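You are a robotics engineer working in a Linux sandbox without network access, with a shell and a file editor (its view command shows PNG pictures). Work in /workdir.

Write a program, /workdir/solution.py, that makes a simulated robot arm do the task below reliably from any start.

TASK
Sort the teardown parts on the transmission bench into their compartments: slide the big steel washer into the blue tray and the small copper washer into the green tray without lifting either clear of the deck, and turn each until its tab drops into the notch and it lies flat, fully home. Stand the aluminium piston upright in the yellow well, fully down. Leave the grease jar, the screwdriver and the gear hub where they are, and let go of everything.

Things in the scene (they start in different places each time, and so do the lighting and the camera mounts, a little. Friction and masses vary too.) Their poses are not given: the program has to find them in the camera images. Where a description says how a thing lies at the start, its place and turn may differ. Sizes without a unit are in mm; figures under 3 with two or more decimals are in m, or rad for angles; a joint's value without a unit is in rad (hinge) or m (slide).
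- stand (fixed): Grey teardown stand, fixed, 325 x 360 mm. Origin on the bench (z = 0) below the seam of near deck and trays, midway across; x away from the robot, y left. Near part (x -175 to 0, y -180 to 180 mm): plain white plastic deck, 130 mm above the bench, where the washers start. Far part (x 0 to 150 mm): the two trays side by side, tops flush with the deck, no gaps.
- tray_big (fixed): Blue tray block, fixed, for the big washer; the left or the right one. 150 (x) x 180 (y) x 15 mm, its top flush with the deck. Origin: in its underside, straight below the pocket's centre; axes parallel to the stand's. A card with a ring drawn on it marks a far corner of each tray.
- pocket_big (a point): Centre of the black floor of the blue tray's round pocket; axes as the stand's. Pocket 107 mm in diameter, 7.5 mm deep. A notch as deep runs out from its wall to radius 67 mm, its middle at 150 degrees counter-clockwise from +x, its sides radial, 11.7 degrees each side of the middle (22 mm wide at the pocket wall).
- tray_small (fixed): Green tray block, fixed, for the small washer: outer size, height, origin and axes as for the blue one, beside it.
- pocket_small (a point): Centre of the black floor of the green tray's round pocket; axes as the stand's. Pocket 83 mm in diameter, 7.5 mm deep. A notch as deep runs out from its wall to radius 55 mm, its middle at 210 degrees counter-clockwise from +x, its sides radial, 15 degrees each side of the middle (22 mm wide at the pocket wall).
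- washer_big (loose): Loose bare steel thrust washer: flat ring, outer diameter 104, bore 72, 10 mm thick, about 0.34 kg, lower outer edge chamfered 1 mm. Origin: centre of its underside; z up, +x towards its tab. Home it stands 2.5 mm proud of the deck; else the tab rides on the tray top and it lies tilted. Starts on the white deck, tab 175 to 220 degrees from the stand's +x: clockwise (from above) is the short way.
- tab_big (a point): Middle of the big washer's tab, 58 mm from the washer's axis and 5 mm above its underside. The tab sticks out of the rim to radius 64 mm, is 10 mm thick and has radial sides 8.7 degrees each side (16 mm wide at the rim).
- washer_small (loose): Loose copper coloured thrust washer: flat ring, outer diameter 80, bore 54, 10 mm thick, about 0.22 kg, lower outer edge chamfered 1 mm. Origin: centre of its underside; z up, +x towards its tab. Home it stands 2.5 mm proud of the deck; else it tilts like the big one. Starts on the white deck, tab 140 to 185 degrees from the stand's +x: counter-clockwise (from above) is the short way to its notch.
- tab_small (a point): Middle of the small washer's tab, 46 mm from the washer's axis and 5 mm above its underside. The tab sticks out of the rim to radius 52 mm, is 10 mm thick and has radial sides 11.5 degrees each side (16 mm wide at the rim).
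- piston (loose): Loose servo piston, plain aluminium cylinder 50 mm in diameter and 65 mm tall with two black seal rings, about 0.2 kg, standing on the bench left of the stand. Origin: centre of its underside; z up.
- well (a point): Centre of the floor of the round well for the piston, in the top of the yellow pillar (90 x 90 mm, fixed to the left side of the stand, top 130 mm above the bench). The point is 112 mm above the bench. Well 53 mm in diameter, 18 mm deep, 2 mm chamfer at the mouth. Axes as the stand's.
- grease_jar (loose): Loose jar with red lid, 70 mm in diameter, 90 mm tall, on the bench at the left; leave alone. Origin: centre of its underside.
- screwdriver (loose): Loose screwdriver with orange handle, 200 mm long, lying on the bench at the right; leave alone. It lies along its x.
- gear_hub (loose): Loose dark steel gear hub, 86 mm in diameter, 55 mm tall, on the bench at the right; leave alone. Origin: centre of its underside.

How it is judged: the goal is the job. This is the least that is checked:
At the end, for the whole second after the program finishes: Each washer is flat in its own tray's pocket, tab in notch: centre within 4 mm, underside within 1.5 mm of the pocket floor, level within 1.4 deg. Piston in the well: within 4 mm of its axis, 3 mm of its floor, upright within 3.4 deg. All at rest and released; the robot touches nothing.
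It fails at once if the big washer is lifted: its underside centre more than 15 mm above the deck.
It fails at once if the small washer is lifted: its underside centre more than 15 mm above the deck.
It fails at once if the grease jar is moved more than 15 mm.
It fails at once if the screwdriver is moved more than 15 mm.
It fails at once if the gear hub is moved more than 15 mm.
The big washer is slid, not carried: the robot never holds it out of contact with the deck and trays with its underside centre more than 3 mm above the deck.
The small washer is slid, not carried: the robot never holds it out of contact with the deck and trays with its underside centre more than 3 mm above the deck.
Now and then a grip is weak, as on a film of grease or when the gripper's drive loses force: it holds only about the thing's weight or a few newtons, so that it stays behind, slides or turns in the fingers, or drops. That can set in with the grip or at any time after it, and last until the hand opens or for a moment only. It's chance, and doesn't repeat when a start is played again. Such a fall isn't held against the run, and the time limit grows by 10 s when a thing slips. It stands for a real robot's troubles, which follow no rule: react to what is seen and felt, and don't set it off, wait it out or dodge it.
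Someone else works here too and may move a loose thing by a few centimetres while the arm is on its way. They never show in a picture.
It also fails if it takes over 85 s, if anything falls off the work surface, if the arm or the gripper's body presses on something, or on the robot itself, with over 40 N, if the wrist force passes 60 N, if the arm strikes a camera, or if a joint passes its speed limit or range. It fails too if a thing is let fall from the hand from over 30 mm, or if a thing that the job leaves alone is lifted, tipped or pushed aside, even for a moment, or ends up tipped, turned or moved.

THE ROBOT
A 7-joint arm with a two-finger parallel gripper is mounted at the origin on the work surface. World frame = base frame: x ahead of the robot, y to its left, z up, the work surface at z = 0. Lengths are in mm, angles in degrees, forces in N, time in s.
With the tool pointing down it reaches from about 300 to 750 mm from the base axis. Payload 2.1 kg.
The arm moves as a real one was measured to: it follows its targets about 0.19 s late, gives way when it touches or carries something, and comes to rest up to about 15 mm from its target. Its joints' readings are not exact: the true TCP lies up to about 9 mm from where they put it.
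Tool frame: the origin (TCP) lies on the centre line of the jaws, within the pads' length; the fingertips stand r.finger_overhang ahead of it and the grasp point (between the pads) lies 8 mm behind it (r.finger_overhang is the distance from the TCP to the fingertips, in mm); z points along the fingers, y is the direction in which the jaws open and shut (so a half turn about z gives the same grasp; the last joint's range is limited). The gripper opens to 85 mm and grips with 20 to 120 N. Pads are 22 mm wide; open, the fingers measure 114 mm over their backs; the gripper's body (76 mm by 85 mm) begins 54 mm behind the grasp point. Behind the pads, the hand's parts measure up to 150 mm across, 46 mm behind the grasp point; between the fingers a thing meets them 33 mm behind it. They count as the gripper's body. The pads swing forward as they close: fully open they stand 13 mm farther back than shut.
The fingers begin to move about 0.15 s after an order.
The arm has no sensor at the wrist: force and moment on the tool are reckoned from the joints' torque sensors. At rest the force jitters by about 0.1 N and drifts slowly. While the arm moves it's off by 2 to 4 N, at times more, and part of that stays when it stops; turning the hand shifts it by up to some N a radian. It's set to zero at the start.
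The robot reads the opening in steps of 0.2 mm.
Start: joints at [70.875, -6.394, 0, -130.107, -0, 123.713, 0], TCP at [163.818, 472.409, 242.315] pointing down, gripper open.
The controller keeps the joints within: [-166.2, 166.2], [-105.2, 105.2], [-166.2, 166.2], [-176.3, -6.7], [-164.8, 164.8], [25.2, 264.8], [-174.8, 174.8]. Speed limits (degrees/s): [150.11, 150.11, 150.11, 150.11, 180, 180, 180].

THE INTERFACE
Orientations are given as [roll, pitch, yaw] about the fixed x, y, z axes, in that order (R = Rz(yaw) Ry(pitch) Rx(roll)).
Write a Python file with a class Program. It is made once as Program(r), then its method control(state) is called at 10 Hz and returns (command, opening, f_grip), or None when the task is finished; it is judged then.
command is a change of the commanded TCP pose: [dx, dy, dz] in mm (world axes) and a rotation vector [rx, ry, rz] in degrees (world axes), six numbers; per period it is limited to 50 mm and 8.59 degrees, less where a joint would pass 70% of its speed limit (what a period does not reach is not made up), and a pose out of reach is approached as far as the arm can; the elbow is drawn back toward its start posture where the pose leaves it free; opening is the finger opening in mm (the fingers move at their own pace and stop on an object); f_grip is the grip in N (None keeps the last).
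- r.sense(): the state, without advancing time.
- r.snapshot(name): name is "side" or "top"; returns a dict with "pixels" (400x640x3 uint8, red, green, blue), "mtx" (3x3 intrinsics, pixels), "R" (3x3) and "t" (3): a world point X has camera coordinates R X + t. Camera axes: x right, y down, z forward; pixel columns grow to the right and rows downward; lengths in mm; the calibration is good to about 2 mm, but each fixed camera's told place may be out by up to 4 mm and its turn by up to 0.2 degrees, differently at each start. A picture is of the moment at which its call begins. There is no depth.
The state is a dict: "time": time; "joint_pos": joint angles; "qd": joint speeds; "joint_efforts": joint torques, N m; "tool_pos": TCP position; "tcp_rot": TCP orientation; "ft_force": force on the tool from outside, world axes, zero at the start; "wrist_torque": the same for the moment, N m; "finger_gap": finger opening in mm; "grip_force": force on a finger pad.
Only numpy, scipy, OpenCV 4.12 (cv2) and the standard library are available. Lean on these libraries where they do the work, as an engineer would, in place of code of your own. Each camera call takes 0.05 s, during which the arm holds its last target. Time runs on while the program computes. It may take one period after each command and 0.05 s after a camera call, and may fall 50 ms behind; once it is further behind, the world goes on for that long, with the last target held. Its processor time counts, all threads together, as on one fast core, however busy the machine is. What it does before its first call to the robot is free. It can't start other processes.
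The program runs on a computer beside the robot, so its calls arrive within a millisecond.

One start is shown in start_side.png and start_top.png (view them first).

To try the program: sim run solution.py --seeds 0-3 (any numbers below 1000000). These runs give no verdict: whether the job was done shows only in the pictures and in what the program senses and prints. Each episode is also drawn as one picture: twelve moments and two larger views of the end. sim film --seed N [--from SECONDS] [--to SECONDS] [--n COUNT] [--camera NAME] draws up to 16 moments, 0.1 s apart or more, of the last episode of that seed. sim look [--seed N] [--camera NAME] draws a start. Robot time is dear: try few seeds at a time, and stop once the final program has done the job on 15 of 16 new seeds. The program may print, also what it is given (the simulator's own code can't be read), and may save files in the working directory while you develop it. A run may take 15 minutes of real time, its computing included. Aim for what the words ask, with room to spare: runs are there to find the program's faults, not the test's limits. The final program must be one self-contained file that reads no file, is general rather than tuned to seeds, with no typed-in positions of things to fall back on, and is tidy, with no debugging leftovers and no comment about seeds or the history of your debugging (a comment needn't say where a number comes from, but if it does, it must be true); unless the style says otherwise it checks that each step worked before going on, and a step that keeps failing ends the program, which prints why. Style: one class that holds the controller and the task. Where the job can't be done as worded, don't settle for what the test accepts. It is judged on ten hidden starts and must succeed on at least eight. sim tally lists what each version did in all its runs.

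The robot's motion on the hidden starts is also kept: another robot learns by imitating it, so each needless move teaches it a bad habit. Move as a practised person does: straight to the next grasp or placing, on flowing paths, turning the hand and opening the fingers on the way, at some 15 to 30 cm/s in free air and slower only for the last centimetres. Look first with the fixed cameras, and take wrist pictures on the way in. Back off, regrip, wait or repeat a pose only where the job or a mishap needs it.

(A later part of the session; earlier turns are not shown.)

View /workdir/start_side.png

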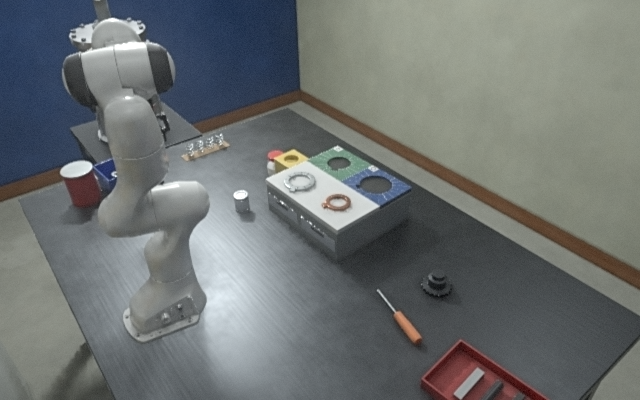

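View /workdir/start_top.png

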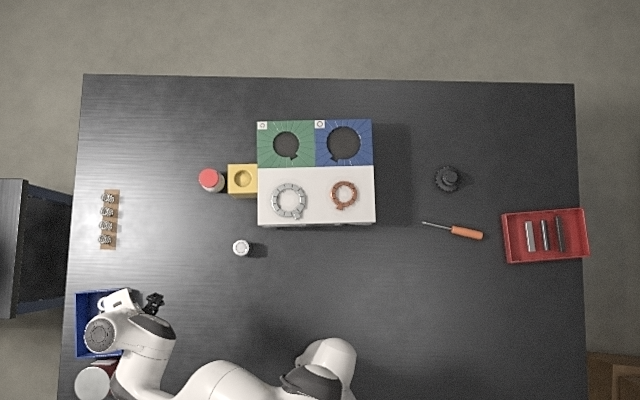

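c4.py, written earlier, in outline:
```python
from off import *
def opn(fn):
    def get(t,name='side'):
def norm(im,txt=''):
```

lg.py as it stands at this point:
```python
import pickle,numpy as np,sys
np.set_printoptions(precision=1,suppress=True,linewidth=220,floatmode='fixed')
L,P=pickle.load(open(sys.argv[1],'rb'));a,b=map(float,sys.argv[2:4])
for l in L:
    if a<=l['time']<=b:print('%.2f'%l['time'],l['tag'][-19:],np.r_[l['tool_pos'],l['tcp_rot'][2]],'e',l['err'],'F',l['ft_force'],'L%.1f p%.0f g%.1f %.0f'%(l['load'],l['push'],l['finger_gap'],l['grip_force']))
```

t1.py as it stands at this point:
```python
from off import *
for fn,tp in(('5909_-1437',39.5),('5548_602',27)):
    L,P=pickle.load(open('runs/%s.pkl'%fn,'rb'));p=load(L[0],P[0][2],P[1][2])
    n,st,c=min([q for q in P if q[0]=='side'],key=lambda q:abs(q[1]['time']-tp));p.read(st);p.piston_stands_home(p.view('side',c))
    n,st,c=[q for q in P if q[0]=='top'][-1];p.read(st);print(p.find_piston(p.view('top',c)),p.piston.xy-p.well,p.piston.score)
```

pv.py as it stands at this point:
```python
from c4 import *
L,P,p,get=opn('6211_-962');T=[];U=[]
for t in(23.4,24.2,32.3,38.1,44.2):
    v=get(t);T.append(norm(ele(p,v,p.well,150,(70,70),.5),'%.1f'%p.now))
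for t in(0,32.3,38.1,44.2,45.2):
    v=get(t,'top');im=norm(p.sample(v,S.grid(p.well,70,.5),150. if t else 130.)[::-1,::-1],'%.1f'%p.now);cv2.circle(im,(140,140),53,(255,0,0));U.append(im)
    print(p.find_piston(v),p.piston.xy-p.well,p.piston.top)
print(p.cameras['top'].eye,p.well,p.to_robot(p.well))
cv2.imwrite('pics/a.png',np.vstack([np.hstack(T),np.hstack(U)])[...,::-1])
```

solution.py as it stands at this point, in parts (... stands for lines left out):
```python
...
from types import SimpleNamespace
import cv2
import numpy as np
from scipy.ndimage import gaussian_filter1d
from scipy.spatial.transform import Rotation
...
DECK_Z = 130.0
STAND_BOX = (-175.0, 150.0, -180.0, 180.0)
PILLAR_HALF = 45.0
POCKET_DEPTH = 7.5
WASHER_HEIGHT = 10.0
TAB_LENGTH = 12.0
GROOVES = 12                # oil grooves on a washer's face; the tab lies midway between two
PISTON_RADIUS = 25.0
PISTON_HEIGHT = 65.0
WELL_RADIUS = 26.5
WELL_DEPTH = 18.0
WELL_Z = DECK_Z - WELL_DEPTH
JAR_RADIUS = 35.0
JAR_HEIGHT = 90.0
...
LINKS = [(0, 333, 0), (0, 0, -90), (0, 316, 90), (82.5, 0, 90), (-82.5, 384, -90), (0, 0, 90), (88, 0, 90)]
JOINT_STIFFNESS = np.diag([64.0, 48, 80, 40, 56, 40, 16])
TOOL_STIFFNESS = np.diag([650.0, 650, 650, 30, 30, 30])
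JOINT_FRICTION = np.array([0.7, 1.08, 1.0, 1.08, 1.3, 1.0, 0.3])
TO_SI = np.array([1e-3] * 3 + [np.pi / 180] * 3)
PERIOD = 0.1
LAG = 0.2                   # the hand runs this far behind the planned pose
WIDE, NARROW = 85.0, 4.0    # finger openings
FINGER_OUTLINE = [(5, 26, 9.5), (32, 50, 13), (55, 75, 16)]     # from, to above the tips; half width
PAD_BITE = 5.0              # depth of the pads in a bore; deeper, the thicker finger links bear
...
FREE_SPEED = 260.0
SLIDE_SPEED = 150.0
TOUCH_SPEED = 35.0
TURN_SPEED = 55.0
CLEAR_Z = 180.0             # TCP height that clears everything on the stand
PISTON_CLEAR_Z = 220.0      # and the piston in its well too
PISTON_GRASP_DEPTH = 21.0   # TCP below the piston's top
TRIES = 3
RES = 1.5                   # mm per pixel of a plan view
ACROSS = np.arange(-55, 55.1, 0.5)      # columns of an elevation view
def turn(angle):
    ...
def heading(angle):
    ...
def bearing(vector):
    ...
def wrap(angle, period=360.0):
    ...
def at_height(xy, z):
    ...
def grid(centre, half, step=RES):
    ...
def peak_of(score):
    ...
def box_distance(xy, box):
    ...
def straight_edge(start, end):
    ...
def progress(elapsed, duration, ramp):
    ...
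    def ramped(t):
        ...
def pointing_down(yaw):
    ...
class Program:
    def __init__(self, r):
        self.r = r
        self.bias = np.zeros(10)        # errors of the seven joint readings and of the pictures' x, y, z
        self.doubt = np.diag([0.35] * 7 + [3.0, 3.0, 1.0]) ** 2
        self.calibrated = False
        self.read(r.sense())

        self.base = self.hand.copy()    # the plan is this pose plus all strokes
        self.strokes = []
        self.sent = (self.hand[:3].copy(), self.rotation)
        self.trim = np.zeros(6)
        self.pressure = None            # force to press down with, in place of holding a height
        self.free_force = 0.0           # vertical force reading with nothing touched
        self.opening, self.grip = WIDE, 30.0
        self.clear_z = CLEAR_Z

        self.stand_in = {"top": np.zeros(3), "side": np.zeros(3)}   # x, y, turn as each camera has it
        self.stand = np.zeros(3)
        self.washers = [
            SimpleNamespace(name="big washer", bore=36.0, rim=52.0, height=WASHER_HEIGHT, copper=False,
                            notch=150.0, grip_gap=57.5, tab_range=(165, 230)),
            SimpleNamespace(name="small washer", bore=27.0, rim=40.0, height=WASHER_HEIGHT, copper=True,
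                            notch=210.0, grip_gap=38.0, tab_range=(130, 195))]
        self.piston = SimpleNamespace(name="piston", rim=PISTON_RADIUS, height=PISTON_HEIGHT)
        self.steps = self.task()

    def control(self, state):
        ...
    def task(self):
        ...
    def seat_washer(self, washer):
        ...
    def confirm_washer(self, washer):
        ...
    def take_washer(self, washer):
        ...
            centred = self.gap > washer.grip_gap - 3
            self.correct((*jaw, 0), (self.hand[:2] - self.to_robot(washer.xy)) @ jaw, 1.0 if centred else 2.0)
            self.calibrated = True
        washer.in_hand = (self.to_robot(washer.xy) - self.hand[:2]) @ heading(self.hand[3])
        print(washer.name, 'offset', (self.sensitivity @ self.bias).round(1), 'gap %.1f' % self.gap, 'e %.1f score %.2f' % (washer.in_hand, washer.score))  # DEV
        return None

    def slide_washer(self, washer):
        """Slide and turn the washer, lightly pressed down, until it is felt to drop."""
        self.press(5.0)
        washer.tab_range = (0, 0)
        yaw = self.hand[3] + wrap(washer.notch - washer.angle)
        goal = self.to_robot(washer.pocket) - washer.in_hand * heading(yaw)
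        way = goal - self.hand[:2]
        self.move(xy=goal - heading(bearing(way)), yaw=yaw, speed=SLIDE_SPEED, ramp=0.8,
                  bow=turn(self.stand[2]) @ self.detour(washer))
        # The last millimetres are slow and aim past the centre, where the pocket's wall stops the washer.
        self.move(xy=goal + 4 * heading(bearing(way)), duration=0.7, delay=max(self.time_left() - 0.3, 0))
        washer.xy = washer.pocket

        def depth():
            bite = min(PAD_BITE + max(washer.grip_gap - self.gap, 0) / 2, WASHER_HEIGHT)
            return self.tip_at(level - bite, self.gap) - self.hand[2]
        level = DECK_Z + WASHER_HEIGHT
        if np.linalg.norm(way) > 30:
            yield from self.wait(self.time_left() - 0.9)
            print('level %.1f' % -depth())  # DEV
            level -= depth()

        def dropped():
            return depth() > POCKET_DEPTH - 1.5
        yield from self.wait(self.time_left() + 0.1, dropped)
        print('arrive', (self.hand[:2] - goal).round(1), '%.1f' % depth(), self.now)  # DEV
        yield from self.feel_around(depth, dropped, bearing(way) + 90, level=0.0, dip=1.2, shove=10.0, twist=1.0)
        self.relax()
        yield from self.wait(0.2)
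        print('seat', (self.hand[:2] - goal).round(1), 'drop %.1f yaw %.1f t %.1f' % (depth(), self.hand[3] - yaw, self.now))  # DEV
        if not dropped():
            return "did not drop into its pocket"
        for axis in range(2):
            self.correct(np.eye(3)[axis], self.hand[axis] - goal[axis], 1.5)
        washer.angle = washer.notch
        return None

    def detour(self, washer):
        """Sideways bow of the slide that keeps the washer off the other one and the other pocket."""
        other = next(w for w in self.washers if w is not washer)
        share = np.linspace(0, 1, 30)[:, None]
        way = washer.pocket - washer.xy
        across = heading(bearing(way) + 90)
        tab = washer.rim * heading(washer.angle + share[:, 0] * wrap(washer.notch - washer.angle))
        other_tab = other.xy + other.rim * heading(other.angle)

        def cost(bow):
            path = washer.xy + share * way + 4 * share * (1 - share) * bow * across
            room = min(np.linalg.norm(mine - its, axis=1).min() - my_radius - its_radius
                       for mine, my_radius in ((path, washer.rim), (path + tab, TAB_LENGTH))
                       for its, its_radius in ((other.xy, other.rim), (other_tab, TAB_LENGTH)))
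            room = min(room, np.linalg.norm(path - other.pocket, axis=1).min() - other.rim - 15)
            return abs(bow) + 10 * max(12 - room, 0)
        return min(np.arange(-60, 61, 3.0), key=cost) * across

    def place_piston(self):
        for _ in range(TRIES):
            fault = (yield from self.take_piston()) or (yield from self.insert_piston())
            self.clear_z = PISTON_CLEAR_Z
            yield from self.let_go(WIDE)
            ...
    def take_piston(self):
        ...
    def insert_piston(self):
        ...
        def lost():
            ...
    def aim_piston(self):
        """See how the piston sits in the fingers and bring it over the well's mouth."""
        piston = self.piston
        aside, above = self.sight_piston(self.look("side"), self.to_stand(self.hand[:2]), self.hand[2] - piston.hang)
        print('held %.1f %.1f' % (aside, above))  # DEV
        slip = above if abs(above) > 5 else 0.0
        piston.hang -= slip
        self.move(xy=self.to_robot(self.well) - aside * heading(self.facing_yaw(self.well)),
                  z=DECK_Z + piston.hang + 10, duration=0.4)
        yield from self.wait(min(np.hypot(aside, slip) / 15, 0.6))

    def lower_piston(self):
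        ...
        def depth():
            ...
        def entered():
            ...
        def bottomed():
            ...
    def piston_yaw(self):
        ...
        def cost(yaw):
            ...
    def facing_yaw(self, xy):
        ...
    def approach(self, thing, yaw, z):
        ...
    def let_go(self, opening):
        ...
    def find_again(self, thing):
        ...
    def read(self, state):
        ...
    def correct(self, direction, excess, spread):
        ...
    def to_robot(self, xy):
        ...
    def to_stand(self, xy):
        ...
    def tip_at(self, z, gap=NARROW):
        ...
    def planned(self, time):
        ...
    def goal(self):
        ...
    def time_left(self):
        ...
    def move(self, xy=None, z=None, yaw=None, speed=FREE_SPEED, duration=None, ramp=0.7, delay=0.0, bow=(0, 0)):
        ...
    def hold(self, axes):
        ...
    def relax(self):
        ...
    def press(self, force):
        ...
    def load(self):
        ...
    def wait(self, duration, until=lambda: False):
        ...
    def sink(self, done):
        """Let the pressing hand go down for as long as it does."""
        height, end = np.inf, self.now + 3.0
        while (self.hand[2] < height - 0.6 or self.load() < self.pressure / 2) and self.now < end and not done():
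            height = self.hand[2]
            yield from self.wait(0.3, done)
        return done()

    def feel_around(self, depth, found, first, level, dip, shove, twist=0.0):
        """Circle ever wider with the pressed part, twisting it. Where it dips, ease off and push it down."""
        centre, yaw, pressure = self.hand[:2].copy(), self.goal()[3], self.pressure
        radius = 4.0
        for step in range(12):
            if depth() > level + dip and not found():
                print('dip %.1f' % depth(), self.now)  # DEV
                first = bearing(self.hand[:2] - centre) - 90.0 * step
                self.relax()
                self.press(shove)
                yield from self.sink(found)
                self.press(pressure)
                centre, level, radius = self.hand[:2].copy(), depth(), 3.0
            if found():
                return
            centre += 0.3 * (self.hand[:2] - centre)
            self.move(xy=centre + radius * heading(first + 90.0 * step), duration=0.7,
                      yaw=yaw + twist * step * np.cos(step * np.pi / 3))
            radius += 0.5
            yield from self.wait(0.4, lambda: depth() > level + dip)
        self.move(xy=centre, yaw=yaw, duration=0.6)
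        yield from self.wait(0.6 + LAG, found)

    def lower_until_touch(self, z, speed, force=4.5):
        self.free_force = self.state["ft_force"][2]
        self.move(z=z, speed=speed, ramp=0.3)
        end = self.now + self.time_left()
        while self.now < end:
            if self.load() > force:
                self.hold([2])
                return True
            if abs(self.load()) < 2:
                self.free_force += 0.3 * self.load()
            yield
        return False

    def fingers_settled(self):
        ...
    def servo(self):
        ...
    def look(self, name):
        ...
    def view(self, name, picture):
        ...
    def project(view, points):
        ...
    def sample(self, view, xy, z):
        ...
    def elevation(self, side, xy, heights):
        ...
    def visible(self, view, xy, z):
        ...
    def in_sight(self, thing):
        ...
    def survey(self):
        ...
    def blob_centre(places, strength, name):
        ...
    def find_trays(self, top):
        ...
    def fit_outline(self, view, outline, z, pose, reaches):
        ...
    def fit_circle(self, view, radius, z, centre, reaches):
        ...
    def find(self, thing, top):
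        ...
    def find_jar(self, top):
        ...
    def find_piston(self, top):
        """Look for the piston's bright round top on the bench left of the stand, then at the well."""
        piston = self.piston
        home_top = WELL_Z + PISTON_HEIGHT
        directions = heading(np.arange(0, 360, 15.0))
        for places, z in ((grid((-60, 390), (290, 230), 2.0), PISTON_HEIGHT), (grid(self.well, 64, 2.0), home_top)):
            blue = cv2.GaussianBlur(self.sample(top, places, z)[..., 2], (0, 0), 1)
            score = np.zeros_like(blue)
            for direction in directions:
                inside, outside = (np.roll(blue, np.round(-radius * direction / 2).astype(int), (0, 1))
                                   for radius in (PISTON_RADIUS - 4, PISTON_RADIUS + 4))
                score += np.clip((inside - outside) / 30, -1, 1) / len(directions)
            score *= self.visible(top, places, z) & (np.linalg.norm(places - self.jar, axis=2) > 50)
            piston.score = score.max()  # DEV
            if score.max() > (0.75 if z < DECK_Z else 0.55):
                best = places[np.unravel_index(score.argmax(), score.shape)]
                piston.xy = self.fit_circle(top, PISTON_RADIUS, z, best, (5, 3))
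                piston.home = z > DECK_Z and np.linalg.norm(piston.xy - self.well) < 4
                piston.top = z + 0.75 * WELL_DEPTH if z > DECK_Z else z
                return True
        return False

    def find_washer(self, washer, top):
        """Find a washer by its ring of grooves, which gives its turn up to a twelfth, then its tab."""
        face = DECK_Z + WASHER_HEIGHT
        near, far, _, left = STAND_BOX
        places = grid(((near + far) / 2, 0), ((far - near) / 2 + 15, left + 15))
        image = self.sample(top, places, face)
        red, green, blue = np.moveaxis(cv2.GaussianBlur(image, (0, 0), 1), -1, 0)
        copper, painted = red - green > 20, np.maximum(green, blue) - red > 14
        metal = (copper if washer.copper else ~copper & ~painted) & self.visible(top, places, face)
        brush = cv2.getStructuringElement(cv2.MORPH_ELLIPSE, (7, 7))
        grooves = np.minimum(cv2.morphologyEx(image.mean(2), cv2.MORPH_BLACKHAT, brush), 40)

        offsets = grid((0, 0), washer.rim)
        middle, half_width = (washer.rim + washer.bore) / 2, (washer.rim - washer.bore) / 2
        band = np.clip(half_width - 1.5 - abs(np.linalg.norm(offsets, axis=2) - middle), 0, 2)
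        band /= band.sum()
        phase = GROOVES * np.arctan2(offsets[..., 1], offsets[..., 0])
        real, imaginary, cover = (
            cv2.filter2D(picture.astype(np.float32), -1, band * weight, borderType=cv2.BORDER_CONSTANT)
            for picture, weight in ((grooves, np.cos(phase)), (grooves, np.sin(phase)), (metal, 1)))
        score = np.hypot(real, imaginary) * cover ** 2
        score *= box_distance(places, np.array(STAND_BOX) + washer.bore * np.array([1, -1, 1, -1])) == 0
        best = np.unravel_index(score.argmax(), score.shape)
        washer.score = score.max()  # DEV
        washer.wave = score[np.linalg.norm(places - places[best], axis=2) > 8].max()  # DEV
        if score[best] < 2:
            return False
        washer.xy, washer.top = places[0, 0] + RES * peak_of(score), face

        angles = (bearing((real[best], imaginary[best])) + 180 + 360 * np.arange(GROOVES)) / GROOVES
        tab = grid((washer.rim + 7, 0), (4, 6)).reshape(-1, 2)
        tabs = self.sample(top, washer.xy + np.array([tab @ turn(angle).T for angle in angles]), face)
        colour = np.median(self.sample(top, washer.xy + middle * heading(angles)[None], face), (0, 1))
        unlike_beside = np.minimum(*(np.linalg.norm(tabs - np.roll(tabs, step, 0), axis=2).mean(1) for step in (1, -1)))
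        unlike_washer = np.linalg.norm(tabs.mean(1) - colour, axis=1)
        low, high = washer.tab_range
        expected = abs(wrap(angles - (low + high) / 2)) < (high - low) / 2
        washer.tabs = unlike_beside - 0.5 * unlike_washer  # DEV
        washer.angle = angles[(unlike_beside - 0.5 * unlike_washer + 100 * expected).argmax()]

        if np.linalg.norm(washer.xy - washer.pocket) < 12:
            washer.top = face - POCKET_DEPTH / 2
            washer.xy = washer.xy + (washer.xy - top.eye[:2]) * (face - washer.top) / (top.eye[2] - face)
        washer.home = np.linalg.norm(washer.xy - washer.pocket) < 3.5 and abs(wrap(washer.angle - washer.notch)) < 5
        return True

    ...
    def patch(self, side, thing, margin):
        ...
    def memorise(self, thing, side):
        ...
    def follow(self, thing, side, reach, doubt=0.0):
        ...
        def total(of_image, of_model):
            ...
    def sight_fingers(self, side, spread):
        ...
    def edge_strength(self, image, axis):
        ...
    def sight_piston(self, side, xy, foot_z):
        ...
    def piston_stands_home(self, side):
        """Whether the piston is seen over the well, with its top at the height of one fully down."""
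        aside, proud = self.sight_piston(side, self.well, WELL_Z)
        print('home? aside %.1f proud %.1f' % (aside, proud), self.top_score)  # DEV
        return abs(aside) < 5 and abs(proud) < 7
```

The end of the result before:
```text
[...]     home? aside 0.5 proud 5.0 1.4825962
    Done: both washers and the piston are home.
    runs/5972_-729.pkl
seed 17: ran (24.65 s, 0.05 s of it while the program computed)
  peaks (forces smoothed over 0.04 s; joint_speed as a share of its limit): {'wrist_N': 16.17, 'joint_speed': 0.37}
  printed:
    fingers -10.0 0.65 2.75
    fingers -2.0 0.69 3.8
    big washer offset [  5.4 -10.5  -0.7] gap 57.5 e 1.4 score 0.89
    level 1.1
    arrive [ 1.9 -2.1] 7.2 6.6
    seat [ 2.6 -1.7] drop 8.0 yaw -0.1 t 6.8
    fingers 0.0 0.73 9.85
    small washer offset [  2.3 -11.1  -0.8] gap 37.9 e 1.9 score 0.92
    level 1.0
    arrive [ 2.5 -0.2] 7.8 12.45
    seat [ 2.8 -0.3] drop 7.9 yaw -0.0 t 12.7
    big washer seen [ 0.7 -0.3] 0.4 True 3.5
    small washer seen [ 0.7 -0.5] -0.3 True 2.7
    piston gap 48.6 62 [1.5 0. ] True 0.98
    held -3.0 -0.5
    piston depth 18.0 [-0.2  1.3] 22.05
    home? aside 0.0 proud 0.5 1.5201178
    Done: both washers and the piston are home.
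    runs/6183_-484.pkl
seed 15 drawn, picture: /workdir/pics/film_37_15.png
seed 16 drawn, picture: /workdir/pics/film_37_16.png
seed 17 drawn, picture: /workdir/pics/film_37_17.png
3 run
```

```bash
cd /workdir && sed -i 's/abs(above) > 5 else/abs(above) > 6.5 else/; s/abs(proud) < 7/abs(proud) < 9/' solution.py && cat > inj.txt <<'E'
_Logged = Program
class Program(_Logged):
    nw = 0; npist = 0
    def slide_washer(s, w):
        s.nw += 1
        if s.nw == 1: w.angle -= 25
        if s.nw == 3: w.angle += 10
        return (yield from super().slide_washer(w))
    def take_piston(s):
        s.npist += 1
        if s.npist == 2:
            global PISTON_GRASP_DEPTH
            PISTON_GRASP_DEPTH -= 14
        f = yield from super().take_piston()
        if s.npist == 2: s.piston.hang -= 14
        if s.npist == 1:
            s.opening = 58; yield from s.wait(0.5); s.move(z=s.hand[2] + 45); yield from s.wait(0.8); s.opening = 0
        return f
E
cat solution.py wrap.txt inj.txt > dev.py; sim run dev.py --seeds 18-19
```

```text
seed 18: ran (55.4 s)
  peaks (forces smoothed over 0.04 s; joint_speed as a share of its limit): {'wrist_N': 11.59, 'joint_speed': 0.3}; upsets: ['piston was moved 35 mm at 36.3 s']
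  printed:
    fingers -6.5 0.72 2.6
    fingers -1.0 0.70 3.65
    big washer offset [  0.3 -11.5  -0.8] gap 57.8 e 0.7 score 0.95
    level 1.2
    arrive [ 1.9 -0.7] 2.8 6.75
    dip 2.8 6.75
    seat [ 1.5 -1.5] drop 2.2 yaw 0.8 t 12.8
    The big washer did not drop into its pocket.
    big washer offset [ -0.2 -13.9  -0.9] gap 52.8 e 1.2 score 0.96
    arrive [2.2 0.6] 6.1 20.65
    seat [2.4 0.8] drop 5.9 yaw 0.2 t 20.9
    The big washer did not drop into its pocket.
    fingers -1.0 0.72 26.75
    small washer offset [ -3.  -12.   -0.7] gap 37.7 e 1.4 score 0.96
    level 1.5
    arrive [ 4.5 -0.2] 4.5 29.75
    dip 4.5 29.75
    seat [ 3.2 -0.9] drop 8.4 yaw 5.0 t 33.5
    MOVED piston [27.5 16.9] 36.65 0.8151203
    small washer seen [-0.7 -1.2] -2.5 True 5.5
    piston gap 48.4 63 [1.5 0.8] True 0.90
    The piston slipped from the fingers.
    piston gap 47.8 62 [-0.5  0.6] True 0.95
    held -1.5 -13.5
    search -2.5 [-1.8  1.1] 1.9 51.55
    dip 3.4 52.6
    piston depth 18.3 [1.3 2.1] 52.9
    home? aside -0.5 proud -0.5 1.3807671
    Done: both washers and the piston are home.
    runs/5699_-332.pkl
seed 19: ran (76.1 s)
  peaks (forces smoothed over 0.04 s; joint_speed as a share of its limit): {'wrist_N': 16.68, 'joint_speed': 0.41}
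  printed:
    fingers -5.0 0.69 3.35
    fingers -0.5 0.65 4.4
    big washer offset [ -3.5 -11.7  -0.7] gap 57.3 e 0.5 score 0.83
    level 1.3
    arrive [1.1 0.3] 3.8 8.0
    dip 3.8 8.0
    seat [ 0.  -1.1] drop 3.5 yaw 0.8 t 14.1
    The big washer did not drop into its pocket.
    big washer offset [ -1.1 -14.8  -1. ] gap 52.2 e 2.1 score 0.96
    arrive [ 1.7 -0.8] 5.1 22.15
    dip 5.1 22.15
    seat [3.2 0.2] drop 5.5 yaw 0.9 t 28.2
    The big washer did not drop into its pocket.
    fingers 1.0 0.66 33.5
    small washer offset [ -1.4 -11.8  -0.7] gap 38.3 e 0.4 score 0.92
    level 1.1
    arrive [2.  0.1] 2.3 37.0
    dip 2.3 37.0
    dip 5.7 40.8
    seat [ 1.9 -1.1] drop 7.4 yaw 4.0 t 41.1
    small washer seen [ 0.1 -1. ] -5.0 False 5.1
    piston gap 48.6 62 [1.1 0.4] True 0.97
    The piston slipped from the fingers.
    small washer seen [ 0.1 -0.9] -5.0 False 5.2
    piston gap 47.8 62 [0.2 0.1] True 1.00
    held -3.5 -13.0
    search -1.0 [-1.6  0.1] 0.2 58.05
    dip 3.1 58.5
    piston depth 18.5 [-0.6  2.1] 58.8
    home? aside 0.0 proud -0.5 1.4561656
    The small washer is not home.
    small washer offset [ -4.  -14.1  -0.7] gap 40.4 e 1.9 score 0.88
    arrive [1.5 0.4] 3.7 65.7
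    dip 3.7 65.7
    seat [ 0.1 -0.5] drop 3.9 yaw 0.5 t 71.8
    The small washer did not drop into its pocket.
    Done: both washers and the piston are home.
    runs/5569_-1104.pkl
seed 18 drawn, picture: /workdir/pics/film_39_18.png
seed 19 drawn, picture: /workdir/pics/film_39_19.png
2 run
```

```bash
cd /workdir && python3 - <<'E'
s=open('solution.py').read()
def rep(a,b):
    global s
    assert s.count(a)==1,a
    s=s.replace(a,b)
def between(a,b,new):
    global s
    i=s.index(a);j=s.index(b,i) if b else len(s);s=s[:i]+new+s[j:]
between("    def slide_washer","    def detour",'''    def slide_washer(self, washer):
        """Slide and turn the washer, lightly pressed down, until it is felt to drop."""
        def depth():
            bite = min(PAD_BITE + max(washer.grip_gap - self.gap, 0) / 2, WASHER_HEIGHT)
            return self.tip_at(washer.level - bite, self.gap) - self.hand[2]

        def dropped():
            return depth() > POCKET_DEPTH - 1.5
        self.press(5.0)
        washer.tab_range = (0, 0)
        twist = wrap(washer.notch - washer.angle)
        yaw = self.hand[3] + twist
        goal = self.to_robot(washer.pocket) - washer.in_hand * heading(yaw)
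        course = bearing(goal - self.hand[:2])
        self.move(xy=goal - heading(course), yaw=yaw, speed=SLIDE_SPEED, ramp=0.8,
                  bow=turn(self.stand[2]) @ self.detour(washer))
        if np.linalg.norm(washer.pocket - washer.xy) > 30:
            # The last millimetres are slow and aim past the centre, where the pocket's wall stops the washer.
            self.move(xy=goal + 4 * heading(course), duration=0.7, delay=self.time_left() - 0.3)
            yield from self.wait(self.time_left() - 0.9)
            washer.level -= depth()
        washer.xy = washer.pocket
        yield from self.wait(self.time_left() + 0.1, dropped)
        print('arrive', (self.hand[:2] - goal).round(1), '%.1f' % depth(), self.now)  # DEV

        yield from self.feel_around(depth, lambda: depth() > 2, course + 90, level=0.0, dip=1.2, shove=10.0)
        self.relax()
        if depth() > 1.2 and not dropped():
            yield from self.turn_on(depth, dropped, np.sign(twist))
        yield from self.wait(0.2)
        print('seat', (self.hand[:2] - goal).round(1), 'drop %.1f yaw %.1f t %.1f' % (depth(), self.hand[3] - yaw, self.now))  # DEV
        washer.felt_home = dropped()
        if not washer.felt_home:
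            return "did not drop into its pocket"
        for axis in range(2):
            self.correct(np.eye(3)[axis], self.hand[axis] - goal[axis], 1.5)
        washer.angle = washer.notch
        return None

    def turn_on(self, depth, dropped, sense):
        """Turn a washer that lies tilted in its pocket a little back, then on, until its tab drops."""
        def caught():
            return depth() > level + 1.5 or abs(self.hand[3] - self.planned(self.now - LAG)[3]) > 4
        self.press(8.0)
        for angle in (-5, 35):
            if (yield from self.sink(dropped)):
                return
            level = depth()
            print('turn on %.1f' % level, self.now)  # DEV
            self.move(yaw=self.hand[3] + sense * angle, duration=0.3 + abs(angle) / 18, ramp=0.25)
            yield from self.wait(self.time_left() + LAG, caught)
            self.relax()
        yield from self.sink(dropped)

''')
between("    def feel_around","    def lower_until_touch",'''    def feel_around(self, depth, found, direction, level, dip, shove):
        """Circle ever wider with the pressed part. Where it dips, ease off and push it down."""
        centre, radius, pressure = self.hand[:2].copy(), 4.0, self.pressure
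        for _ in range(12):
            if depth() > level + dip and not found():
                print('dip %.1f' % depth(), self.now)  # DEV
                self.relax()
                self.press(shove)
                yield from self.sink(found)
                self.press(pressure)
                direction = bearing(self.hand[:2] - centre)
                centre, radius, level = self.hand[:2].copy(), 3.0, depth()
            if found():
                return
            centre += 0.3 * (self.hand[:2] - centre)
            self.move(xy=centre + radius * heading(direction), duration=0.7)
            radius, direction = radius + 0.5, direction + 90
            yield from self.wait(0.4, lambda: depth() > level + dip)
        self.move(xy=centre, duration=0.6)
        yield from self.wait(0.6 + LAG, found)

''')
between("        self.washers = [\n","        self.piston = SimpleNamespace",'''        washer = dict(height=WASHER_HEIGHT, level=DECK_Z + WASHER_HEIGHT, felt_home=False)
        self.washers = [
            SimpleNamespace(name="big washer", bore=36.0, rim=52.0, notch=150.0, tab_range=(165, 230),
                            grip_gap=57.5, copper=False, **washer),
            SimpleNamespace(name="small washer", bore=27.0, rim=40.0, notch=210.0, tab_range=(130, 195),
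                            grip_gap=38.0, copper=True, **washer)]
''')
between("        if np.linalg.norm(washer.xy - washer.pocket) < 12:","        return True\n\n    # ------------------------------------------------------------------ watching",'''        astray = abs(wrap(washer.angle - washer.notch))
        if np.linalg.norm(washer.xy - washer.pocket) < 12:
            washer.top = face - POCKET_DEPTH * (0.85 if astray < 6 else 0.5)
            washer.xy = washer.xy + (washer.xy - top.eye[:2]) * (face - washer.top) / (top.eye[2] - face)
        washer.home = np.linalg.norm(washer.xy - washer.pocket) < 4 and astray < (7.5 if washer.felt_home else 4)
''')
open('solution.py','w').write(s)
E
cat > inj.txt <<'E'
_Logged = Program
class Program(_Logged):
    done_ = ()
    def slide_washer(s, w):
        if w.name not in s.done_:
            s.done_ += (w.name,)
            if s.stand[1] > -70: w.angle += 14 if w.copper else -45
            else: w.angle += 40 if w.copper else -20
        return (yield from super().slide_washer(w))
    na = 0
    def aim_piston(s):
        s.na += 1
        yield from super().aim_piston()
        if s.na == 1:
            s.move(xy=s.goal()[:2] + (9 if s.stand[1] > -70 else 5) * heading(55), duration=0.5); yield from s.wait(0.6)
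E
cat solution.py wrap.txt inj.txt > dev.py; sim run dev.py --seeds 18-19
```

```text
seed 18: ran (50.95 s)
  peaks (forces smoothed over 0.04 s; joint_speed as a share of its limit): {'wrist_N': 11.59, 'joint_speed': 0.33}; upsets: ['piston was moved 35 mm at 30.6 s']
  printed:
    fingers -6.5 0.72 2.6
    fingers -1.0 0.70 3.65
    big washer offset [  0.3 -11.5  -0.8] gap 57.8 e 0.7 score 0.95
    arrive [ 1.5 -0.3] 2.4 6.75
    turn on 2.2 7.05
    turn on 2.2 8.15
    seat [1.1 0.1] drop 2.6 yaw -30.5 t 11.2
    The big washer did not drop into its pocket.
    big washer offset [ -0.2 -13.9  -0.9] gap 47.8 e 1.2 score 0.96
    arrive [0.7 0.4] 4.8 18.45
    seat [0.3 1.2] drop 6.2 yaw 0.8 t 18.9
    fingers -0.5 0.71 21.9
    small washer offset [ -2.6 -11.2  -0.8] gap 38.1 e 0.3 score 0.96
    arrive [ 4.1 -0.8] 4.2 24.9
    turn on 4.2 25.2
    turn on 4.2 26.3
    seat [ 3.2 -1. ] drop 8.7 yaw 12.2 t 27.7
    MOVED piston [27.9 18. ] 30.9 0.8138619
    big washer seen [-0.7 -0.1] 0.6 True 4.2
    small washer seen [ 1.5 -0.9] -0.8 True 5.3
    piston gap 48.6 63 [0.9 0.3] True 0.86
    held -5.0 2.5
    search 0.0 [-0.2  0.3] 0.3 37.3
    piston depth 0.5 [ 2.8 -1. ] 42.95
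    The piston did not enter its well.
    held -5.0 -0.5
    search -3.0 [-3.  -0.6] 0.3 44.8
    dip 2.9 47.95
    piston depth 18.1 [-0.5  1.7] 48.35
    home? aside -3.5 proud 0.0 1.398897
    Done: both washers and the piston are home.
    runs/5699_-332.pkl
seed 19: ran (50.38 s, 0.08 s of it while the program computed)
  peaks (forces smoothed over 0.04 s; joint_speed as a share of its limit): {'wrist_N': 16.6, 'joint_speed': 0.3}
  printed:
    fingers -5.0 0.68 3.3333
    fingers -0.5 0.64 4.3833
    big washer offset [ -3.5 -11.7  -0.7] gap 57.3 e 0.5 score 0.83
    arrive [0.8 0.2] 3.8 7.9833
    turn on 3.8 8.2833
    turn on 3.9 9.3833
    seat [0.5 2.7] drop 8.3 yaw -20.8 t 11.3
    fingers 0.5 0.67 14.2333
    small washer offset [ -1.2 -11.2  -0.8] gap 38.3 e 0.3 score 0.94
    arrive [ 1.4 -1.1] 2.7 17.7333
    turn on 3.0 18.3333
    turn on 3.4 19.4333
    seat [ 1.1 -1.4] drop 3.8 yaw 30.1 t 22.4
    The small washer did not drop into its pocket.
    small washer offset [ -3.9 -13.2  -1.1] gap 33.3 e 1.2 score 0.94
    arrive [ 1.2 -0.1] 6.1 29.3333
    seat [-0.1 -1.9] drop 8.4 yaw -1.6 t 29.5
    big washer seen [0.1 1.6] 0.7 True 4.3
    small washer seen [ 0.8 -0.5] -3.8 True 5.9
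    piston gap 48.6 62 [1.1 0.3] True 0.97
    held -2.5 1.5
    search 2.5 [1.9 0.9] 1.4 38.9333
    piston depth 1.4 [5.2 3.1] 44.5833
    The piston did not enter its well.
    held -3.0 2.0
    search -2.0 [-2.5 -0.8] 1.1 46.1333
    dip 4.2 47.3833
    piston depth 16.8 [-1.5  2.3] 47.7833
    home? aside 0.0 proud -0.5 1.3626065
    Done: both washers and the piston are home.
    runs/5569_-1104.pkl
seed 18 drawn, picture: /workdir/pics/film_41_18.png
seed 19 drawn, picture: /workdir/pics/film_41_19.png
2 run
```

```bash
cd /workdir && cat > pp.py <<'E'
from c4 import *
import sys
T=[]
for fn in sys.argv[1:]:
    L,P=pickle.load(open('runs/%s.pkl'%fn,'rb'))
    idx=[i for i,l in enumerate(L) if 'lower_pis' in l['tag'] or 'aim_p' in l['tag'] or ('feel' in l['tag'] and l['grip_force']>50)]
    c=L[idx[-1]+2]['hand'][:2];zt=L[idx[-1]+2]['hand'][2]
    for r in np.split(np.array(idx),np.flatnonzero(np.diff(idx)>2)+1):
        im=np.full((600,600,3),255,'u1');px=lambda q:tuple(int(v) for v in 300+(q[:2]-c)*[20,-20])
        for R in(1.5,3.5):cv2.circle(im,(300,300),int(R*20),(0,160,0))
        for i in r:
            a,b=L[i],L[i+1];d=a['hand'][2]-zt-18
            cv2.line(im,px(a['ref']),px(b['ref']),(200,200,200));cv2.line(im,px(a['hand']),px(b['hand']),(0,0,0) if d>1.5 else (255,0,0));cv2.circle(im,px(a['hand']),2,(0,0,255),-1)
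            if i%3==0:cv2.putText(im,'%.1f'%d,px(a['hand']),0,.35,(0,0,200))
        cv2.putText(im,fn,(5,20),0,.6,(0,0,0));T.append(im)
T+=[0*T[0]]*(-len(T)%3)
cv2.imwrite('pics/a.png',np.vstack([np.hstack(T[i:i+3]) for i in range(0,len(T),3)]))
E
python3 pp.py 5699_-332 5569_-1104 6227_-964;  python3 lg.py runs/5699_-332.pkl 43 48.5
```

View /workdir/pics/a.png

```text
43.05 _pis/insert_pi/wait [582.8 184.6 173.0 -33.9] e [-0.0 -0.0 -0.0  0.0 -0.1 -0.0] F [ 3.1 -2.5  5.4] L6.9 p0 g48.6 63
43.15 _pis/insert_pi/wait [583.1 184.8 173.4 -33.9] e [-0.3 -0.2 -0.4 -0.0 -0.0 -0.0] F [ 2.3 -0.5 -1.8] L-0.3 p0 g48.6 63
43.25 _pis/insert_pi/wait [582.4 184.5 173.5 -33.9] e [ 0.4  0.1 -0.3  0.1 -0.2 -0.0] F [ 2.6 -0.6 -2.6] L-1.0 p0 g48.6 63
43.35 _pis/insert_pi/wait [581.2 184.2 174.5 -33.9] e [ 1.5  0.4  0.4  0.2 -0.6 -0.0] F [ 2.8 -0.5 -3.0] L-1.4 p0 g48.6 63
43.45 _pis/insert_pi/wait [581.6 184.3 176.6 -33.9] e [ 1.2  0.3  1.3  0.2 -0.8 -0.0] F [ 3.1 -0.4 -2.0] L-0.5 p0 g48.6 63
43.55 isto/aim_pisto/wait [583.1 184.8 178.7 -33.9] e [-0.4 -0.2  2.3  0.2 -0.6 -0.0] F [ 3.9 -0.4 -2.1] L-0.6 p0 g48.6 63
43.70 isto/aim_pisto/wait [583.5 184.9 179.7 -33.9] e [-0.7 -0.3  3.2  0.1 -0.5 -0.0] F [ 3.0 -0.4 -2.9] L-1.3 p0 g48.6 63
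43.80 isto/aim_pisto/wait [583.3 184.9 180.0 -33.9] e [-0.7 -0.3  2.9  0.1 -0.5 -0.0] F [ 3.6 -0.4 -3.5] L-1.9 p0 g48.6 63
43.90 lower_pis/lower_unt [581.7 183.7 180.4 -33.9] e [-1.0 -0.7  2.7  0.1 -0.6  0.1] F [ 3.2  0.6 -3.3] L0.0 p0 g48.6 63
44.00 lower_pis/lower_unt [578.9 181.3 181.0 -34.1] e [-2.1 -1.4  2.3  0.2 -0.7  0.2] F [ 2.9 -0.0 -3.1] L0.1 p0 g48.6 63
44.10 lower_pis/lower_unt [576.3 179.4 181.8 -34.2] e [-1.5 -1.0  1.6  0.2 -0.7  0.3] F [ 3.3 -0.6 -2.3] L0.6 p0 g48.6 63
44.20 lower_pis/lower_unt [574.7 178.8 182.0 -34.2] e [ 0.0 -0.4  1.1  0.2 -0.7  0.3] F [ 3.0 -0.3 -1.8] L0.8 p0 g48.6 63
44.30 lower_pis/lower_unt [573.9 178.5 180.5 -34.2] e [ 0.8 -0.1  0.9  0.1 -0.5  0.3] F [ 3.8  0.5 -2.2] L0.2 p0 g48.6 63
44.40 lower_pis/lower_unt [572.8 178.1 177.5 -34.2] e [ 1.9  0.2  0.6  0.1 -0.5  0.3] F [ 2.5  0.3 -1.3] L0.8 p0 g48.6 63
44.50 lower_pis/lower_unt [571.7 177.8 174.5 -34.2] e [ 3.0  0.6  0.2  0.1 -0.4  0.3] F [ 2.9  0.4 -0.8] L1.0 p0 g48.6 63
44.60 lower_pis/lower_unt [571.7 177.8 173.2 -34.2] e [ 3.0  0.6 -2.1  0.1 -0.3  0.3] F [ 0.5 -0.2  4.2] L6.0 p0 g48.6 63
44.70 lower_pis/lower_unt [571.7 177.8 173.2 -34.2] e [ 3.0  0.6 -5.5  0.0 -0.3  0.3] F [ 0.0 -0.5  4.4] L6.1 p0 g48.6 63
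44.80 _pis/feel_arou/wait [571.7 177.8 173.1 -34.2] e [ 3.0  0.6  0.0  0.0 -0.3  0.3] F [-0.8 -0.6  7.4] L9.1 p8 g48.6 63
44.95 _pis/feel_arou/wait [571.7 177.8 173.0 -34.2] e [ 2.9  0.6  0.0  0.0 -0.3  0.3] F [-1.9 -1.0 10.6] L12.3 p7 g48.6 64
45.05 _pis/feel_arou/wait [572.0 177.9 173.3 -34.1] e [ 2.6  0.5  0.0  0.0 -0.2  0.2] F [0.7 0.3 2.6] L4.3 p8 g48.6 63
45.15 _pis/feel_arou/wait [572.2 177.7 173.3 -34.0] e [ 2.5  0.5  0.0  0.0 -0.2  0.1] F [1.0 1.5 2.4] L4.1 p9 g48.6 63
45.25 _pis/feel_arou/wait [572.6 177.4 173.3 -33.9] e [ 2.2  0.3  0.0  0.0 -0.2  0.0] F [1.2 1.4 2.5] L4.2 p9 g48.6 63
45.35 _pis/feel_arou/wait [573.4 176.5 173.3 -33.9] e [ 1.4  0.4  0.0 -0.0 -0.1 -0.0] F [1.1 1.3 2.7] L4.4 p10 g48.6 63
45.45 _pis/feel_arou/wait [574.1 175.8 173.4 -33.9] e [ 0.8  0.4  0.0 -0.0  0.0  0.0] F [0.7 1.5 2.8] L4.6 p11 g48.6 63
45.55 _pis/feel_arou/wait [574.1 175.9 173.4 -33.9] e [ 0.9 -0.1  0.0 -0.1  0.0  0.0] F [1.0 0.1 3.0] L4.7 p12 g48.6 63
45.65 _pis/feel_arou/wait [574.0 176.1 173.3 -33.9] e [ 0.9  0.2  0.0 -0.0  0.0 -0.0] F [ 1.1 -1.5  3.6] L5.3 p12 g48.6 63
45.75 _pis/feel_arou/wait [574.0 176.5 173.3 -33.7] e [ 0.8  1.2  0.0  0.0  0.0 -0.2] F [ 1.2 -1.9  3.5] L5.2 p13 g48.6 63
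45.85 _pis/feel_arou/wait [574.1 177.3 173.3 -33.6] e [ 0.6  2.0  0.0  0.1  0.1 -0.3] F [ 1.9 -2.0  4.0] L5.7 p13 g48.6 63
45.95 _pis/feel_arou/wait [573.9 178.0 173.3 -33.5] e [ 0.5  2.5  0.0  0.0  0.0 -0.4] F [ 2.2 -2.0  2.9] L4.6 p14 g48.6 63
46.05 _pis/feel_arou/wait [573.9 178.3 173.2 -33.5] e [-0.2  2.8  0.0  0.0  0.1 -0.4] F [ 1.9 -3.0  6.4] L8.1 p14 g48.6 63
46.15 _pis/feel_arou/wait [573.6 178.2 173.2 -33.5] e [-1.3  2.7  0.0 -0.0  0.3 -0.4] F [ 2.5 -3.1  7.1] L8.9 p13 g48.6 63
46.25 _pis/feel_arou/wait [573.3 178.1 173.4 -33.5] e [-2.7  2.4  0.0 -0.1  0.6 -0.4] F [ 4.2 -1.3  5.8] L7.6 p14 g48.6 63
46.35 _pis/feel_arou/wait [573.1 178.0 173.5 -33.5] e [-3.9  2.0  0.0 -0.2  0.7 -0.4] F [5.0 0.0 4.8] L6.5 p14 g48.6 63
46.45 _pis/feel_arou/wait [573.2 178.0 173.5 -33.5] e [-4.4  1.1  0.0 -0.2  0.7 -0.4] F [5.1 0.6 4.7] L6.4 p14 g48.6 63
46.55 _pis/feel_arou/wait [573.3 177.7 173.5 -33.6] e [-4.3 -0.2  0.0 -0.2  0.7 -0.3] F [4.5 2.2 4.8] L6.5 p15 g48.6 63
46.65 _pis/feel_arou/wait [573.3 177.6 173.5 -33.6] e [-3.9 -2.1  0.0 -0.2  0.7 -0.3] F [4.2 2.7 4.9] L6.6 p15 g48.6 63
46.75 _pis/feel_arou/wait [573.3 177.4 173.5 -33.6] e [-3.5 -3.5  0.0 -0.2  0.7 -0.3] F [3.4 2.6 5.3] L7.0 p15 g48.6 63
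46.85 _pis/feel_arou/wait [573.5 177.3 173.5 -33.6] e [-2.6 -4.0  0.0 -0.2  0.7 -0.3] F [2.1 2.9 5.7] L7.4 p15 g48.6 63
46.95 _pis/feel_arou/wait [573.9 177.3 173.4 -33.6] e [-1.0 -3.9  0.0 -0.1  0.4 -0.3] F [0.7 2.4 6.4] L8.1 p15 g48.6 63
47.05 _pis/feel_arou/wait [574.5 177.1 173.2 -33.6] e [ 0.6 -3.4  0.0  0.0  0.0 -0.2] F [-0.3  2.0  6.7] L8.4 p15 g48.6 63
47.15 _pis/feel_arou/wait [575.6 176.9 173.2 -33.7] e [ 1.3 -2.7  0.0  0.1 -0.1 -0.2] F [-0.8  0.8  6.9] L8.7 p15 g48.6 63
47.25 _pis/feel_arou/wait [576.1 177.1 173.1 -33.8] e [ 1.6 -1.7  0.0  0.1 -0.1 -0.1] F [-0.2 -0.6  6.8] L8.5 p15 g48.6 63
47.35 _pis/feel_arou/wait [576.1 177.3 173.1 -33.9] e [ 1.5  0.1  0.0  0.1 -0.2  0.0] F [ 0.8 -1.9  5.9] L7.6 p15 g48.6 63
47.45 _pis/feel_arou/wait [576.0 177.4 173.1 -34.0] e [ 1.2  2.4  0.0  0.1 -0.2  0.1] F [ 1.4 -2.4  5.1] L6.8 p15 g48.6 63
47.55 _pis/feel_arou/wait [575.9 177.6 173.1 -34.0] e [ 0.9  4.1  0.0  0.1 -0.2  0.1] F [ 2.3 -2.2  4.3] L6.0 p15 g48.6 63
47.65 _pis/feel_arou/wait [575.8 177.8 172.9 -34.0] e [-0.1  4.7  0.0  0.1 -0.1  0.1] F [ 2.5 -2.3  7.4] L9.1 p15 g48.6 63
47.75 _pis/feel_arou/wait [575.4 177.7 173.0 -34.0] e [-1.7  4.6  0.0 -0.0  0.2  0.1] F [ 3.6 -2.0  6.6] L8.4 p15 g48.6 63
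47.85 _pis/feel_arou/wait [574.6 178.2 173.0 -34.0] e [-3.3  3.7  0.0 -0.1  0.5  0.1] F [ 5.2 -1.4  4.6] L6.3 p15 g48.6 63
47.95 feel_arou/sink/wait [573.2 180.2 170.5 -33.8] e [ 0.0  0.0  0.0 -0.2  0.7 -0.0] F [ 9.3 -1.4 -0.4] L1.3 p20 g48.6 63
48.05 feel_arou/sink/wait [573.2 179.8 169.2 -33.8] e [-0.0  0.3  0.0 -0.3  0.8  0.0] F [8.8 0.2 0.7] L2.4 p21 g48.6 63
48.15 feel_arou/sink/wait [573.4 179.8 166.8 -33.8] e [-0.3  0.4  0.0 -0.2  0.7  0.0] F [ 6.9 -0.5  0.3] L2.1 p20 g48.6 63
48.25 lower_pis/sink/wait [573.9 179.9 161.3 -33.8] e [ 0.0  0.0  0.0 -0.1  0.4 -0.0] F [ 7.1  0.4 -0.1] L1.6 p12 g48.6 63
48.35 ace_pis/let_go/wait [574.2 180.0 155.4 -33.8] e [ 0.0  0.0  0.0  0.0 -0.0 -0.0] F [ 7.7  0.8 -0.0] L1.7 p0 g48.6 63
48.50 ace_pis/let_go/wait [574.8 180.2 155.3 -33.8] e [-0.6 -0.2  0.0  0.0 -0.0  0.0] F [2.0 0.4 3.8] L5.5 p0 g48.6 63
```

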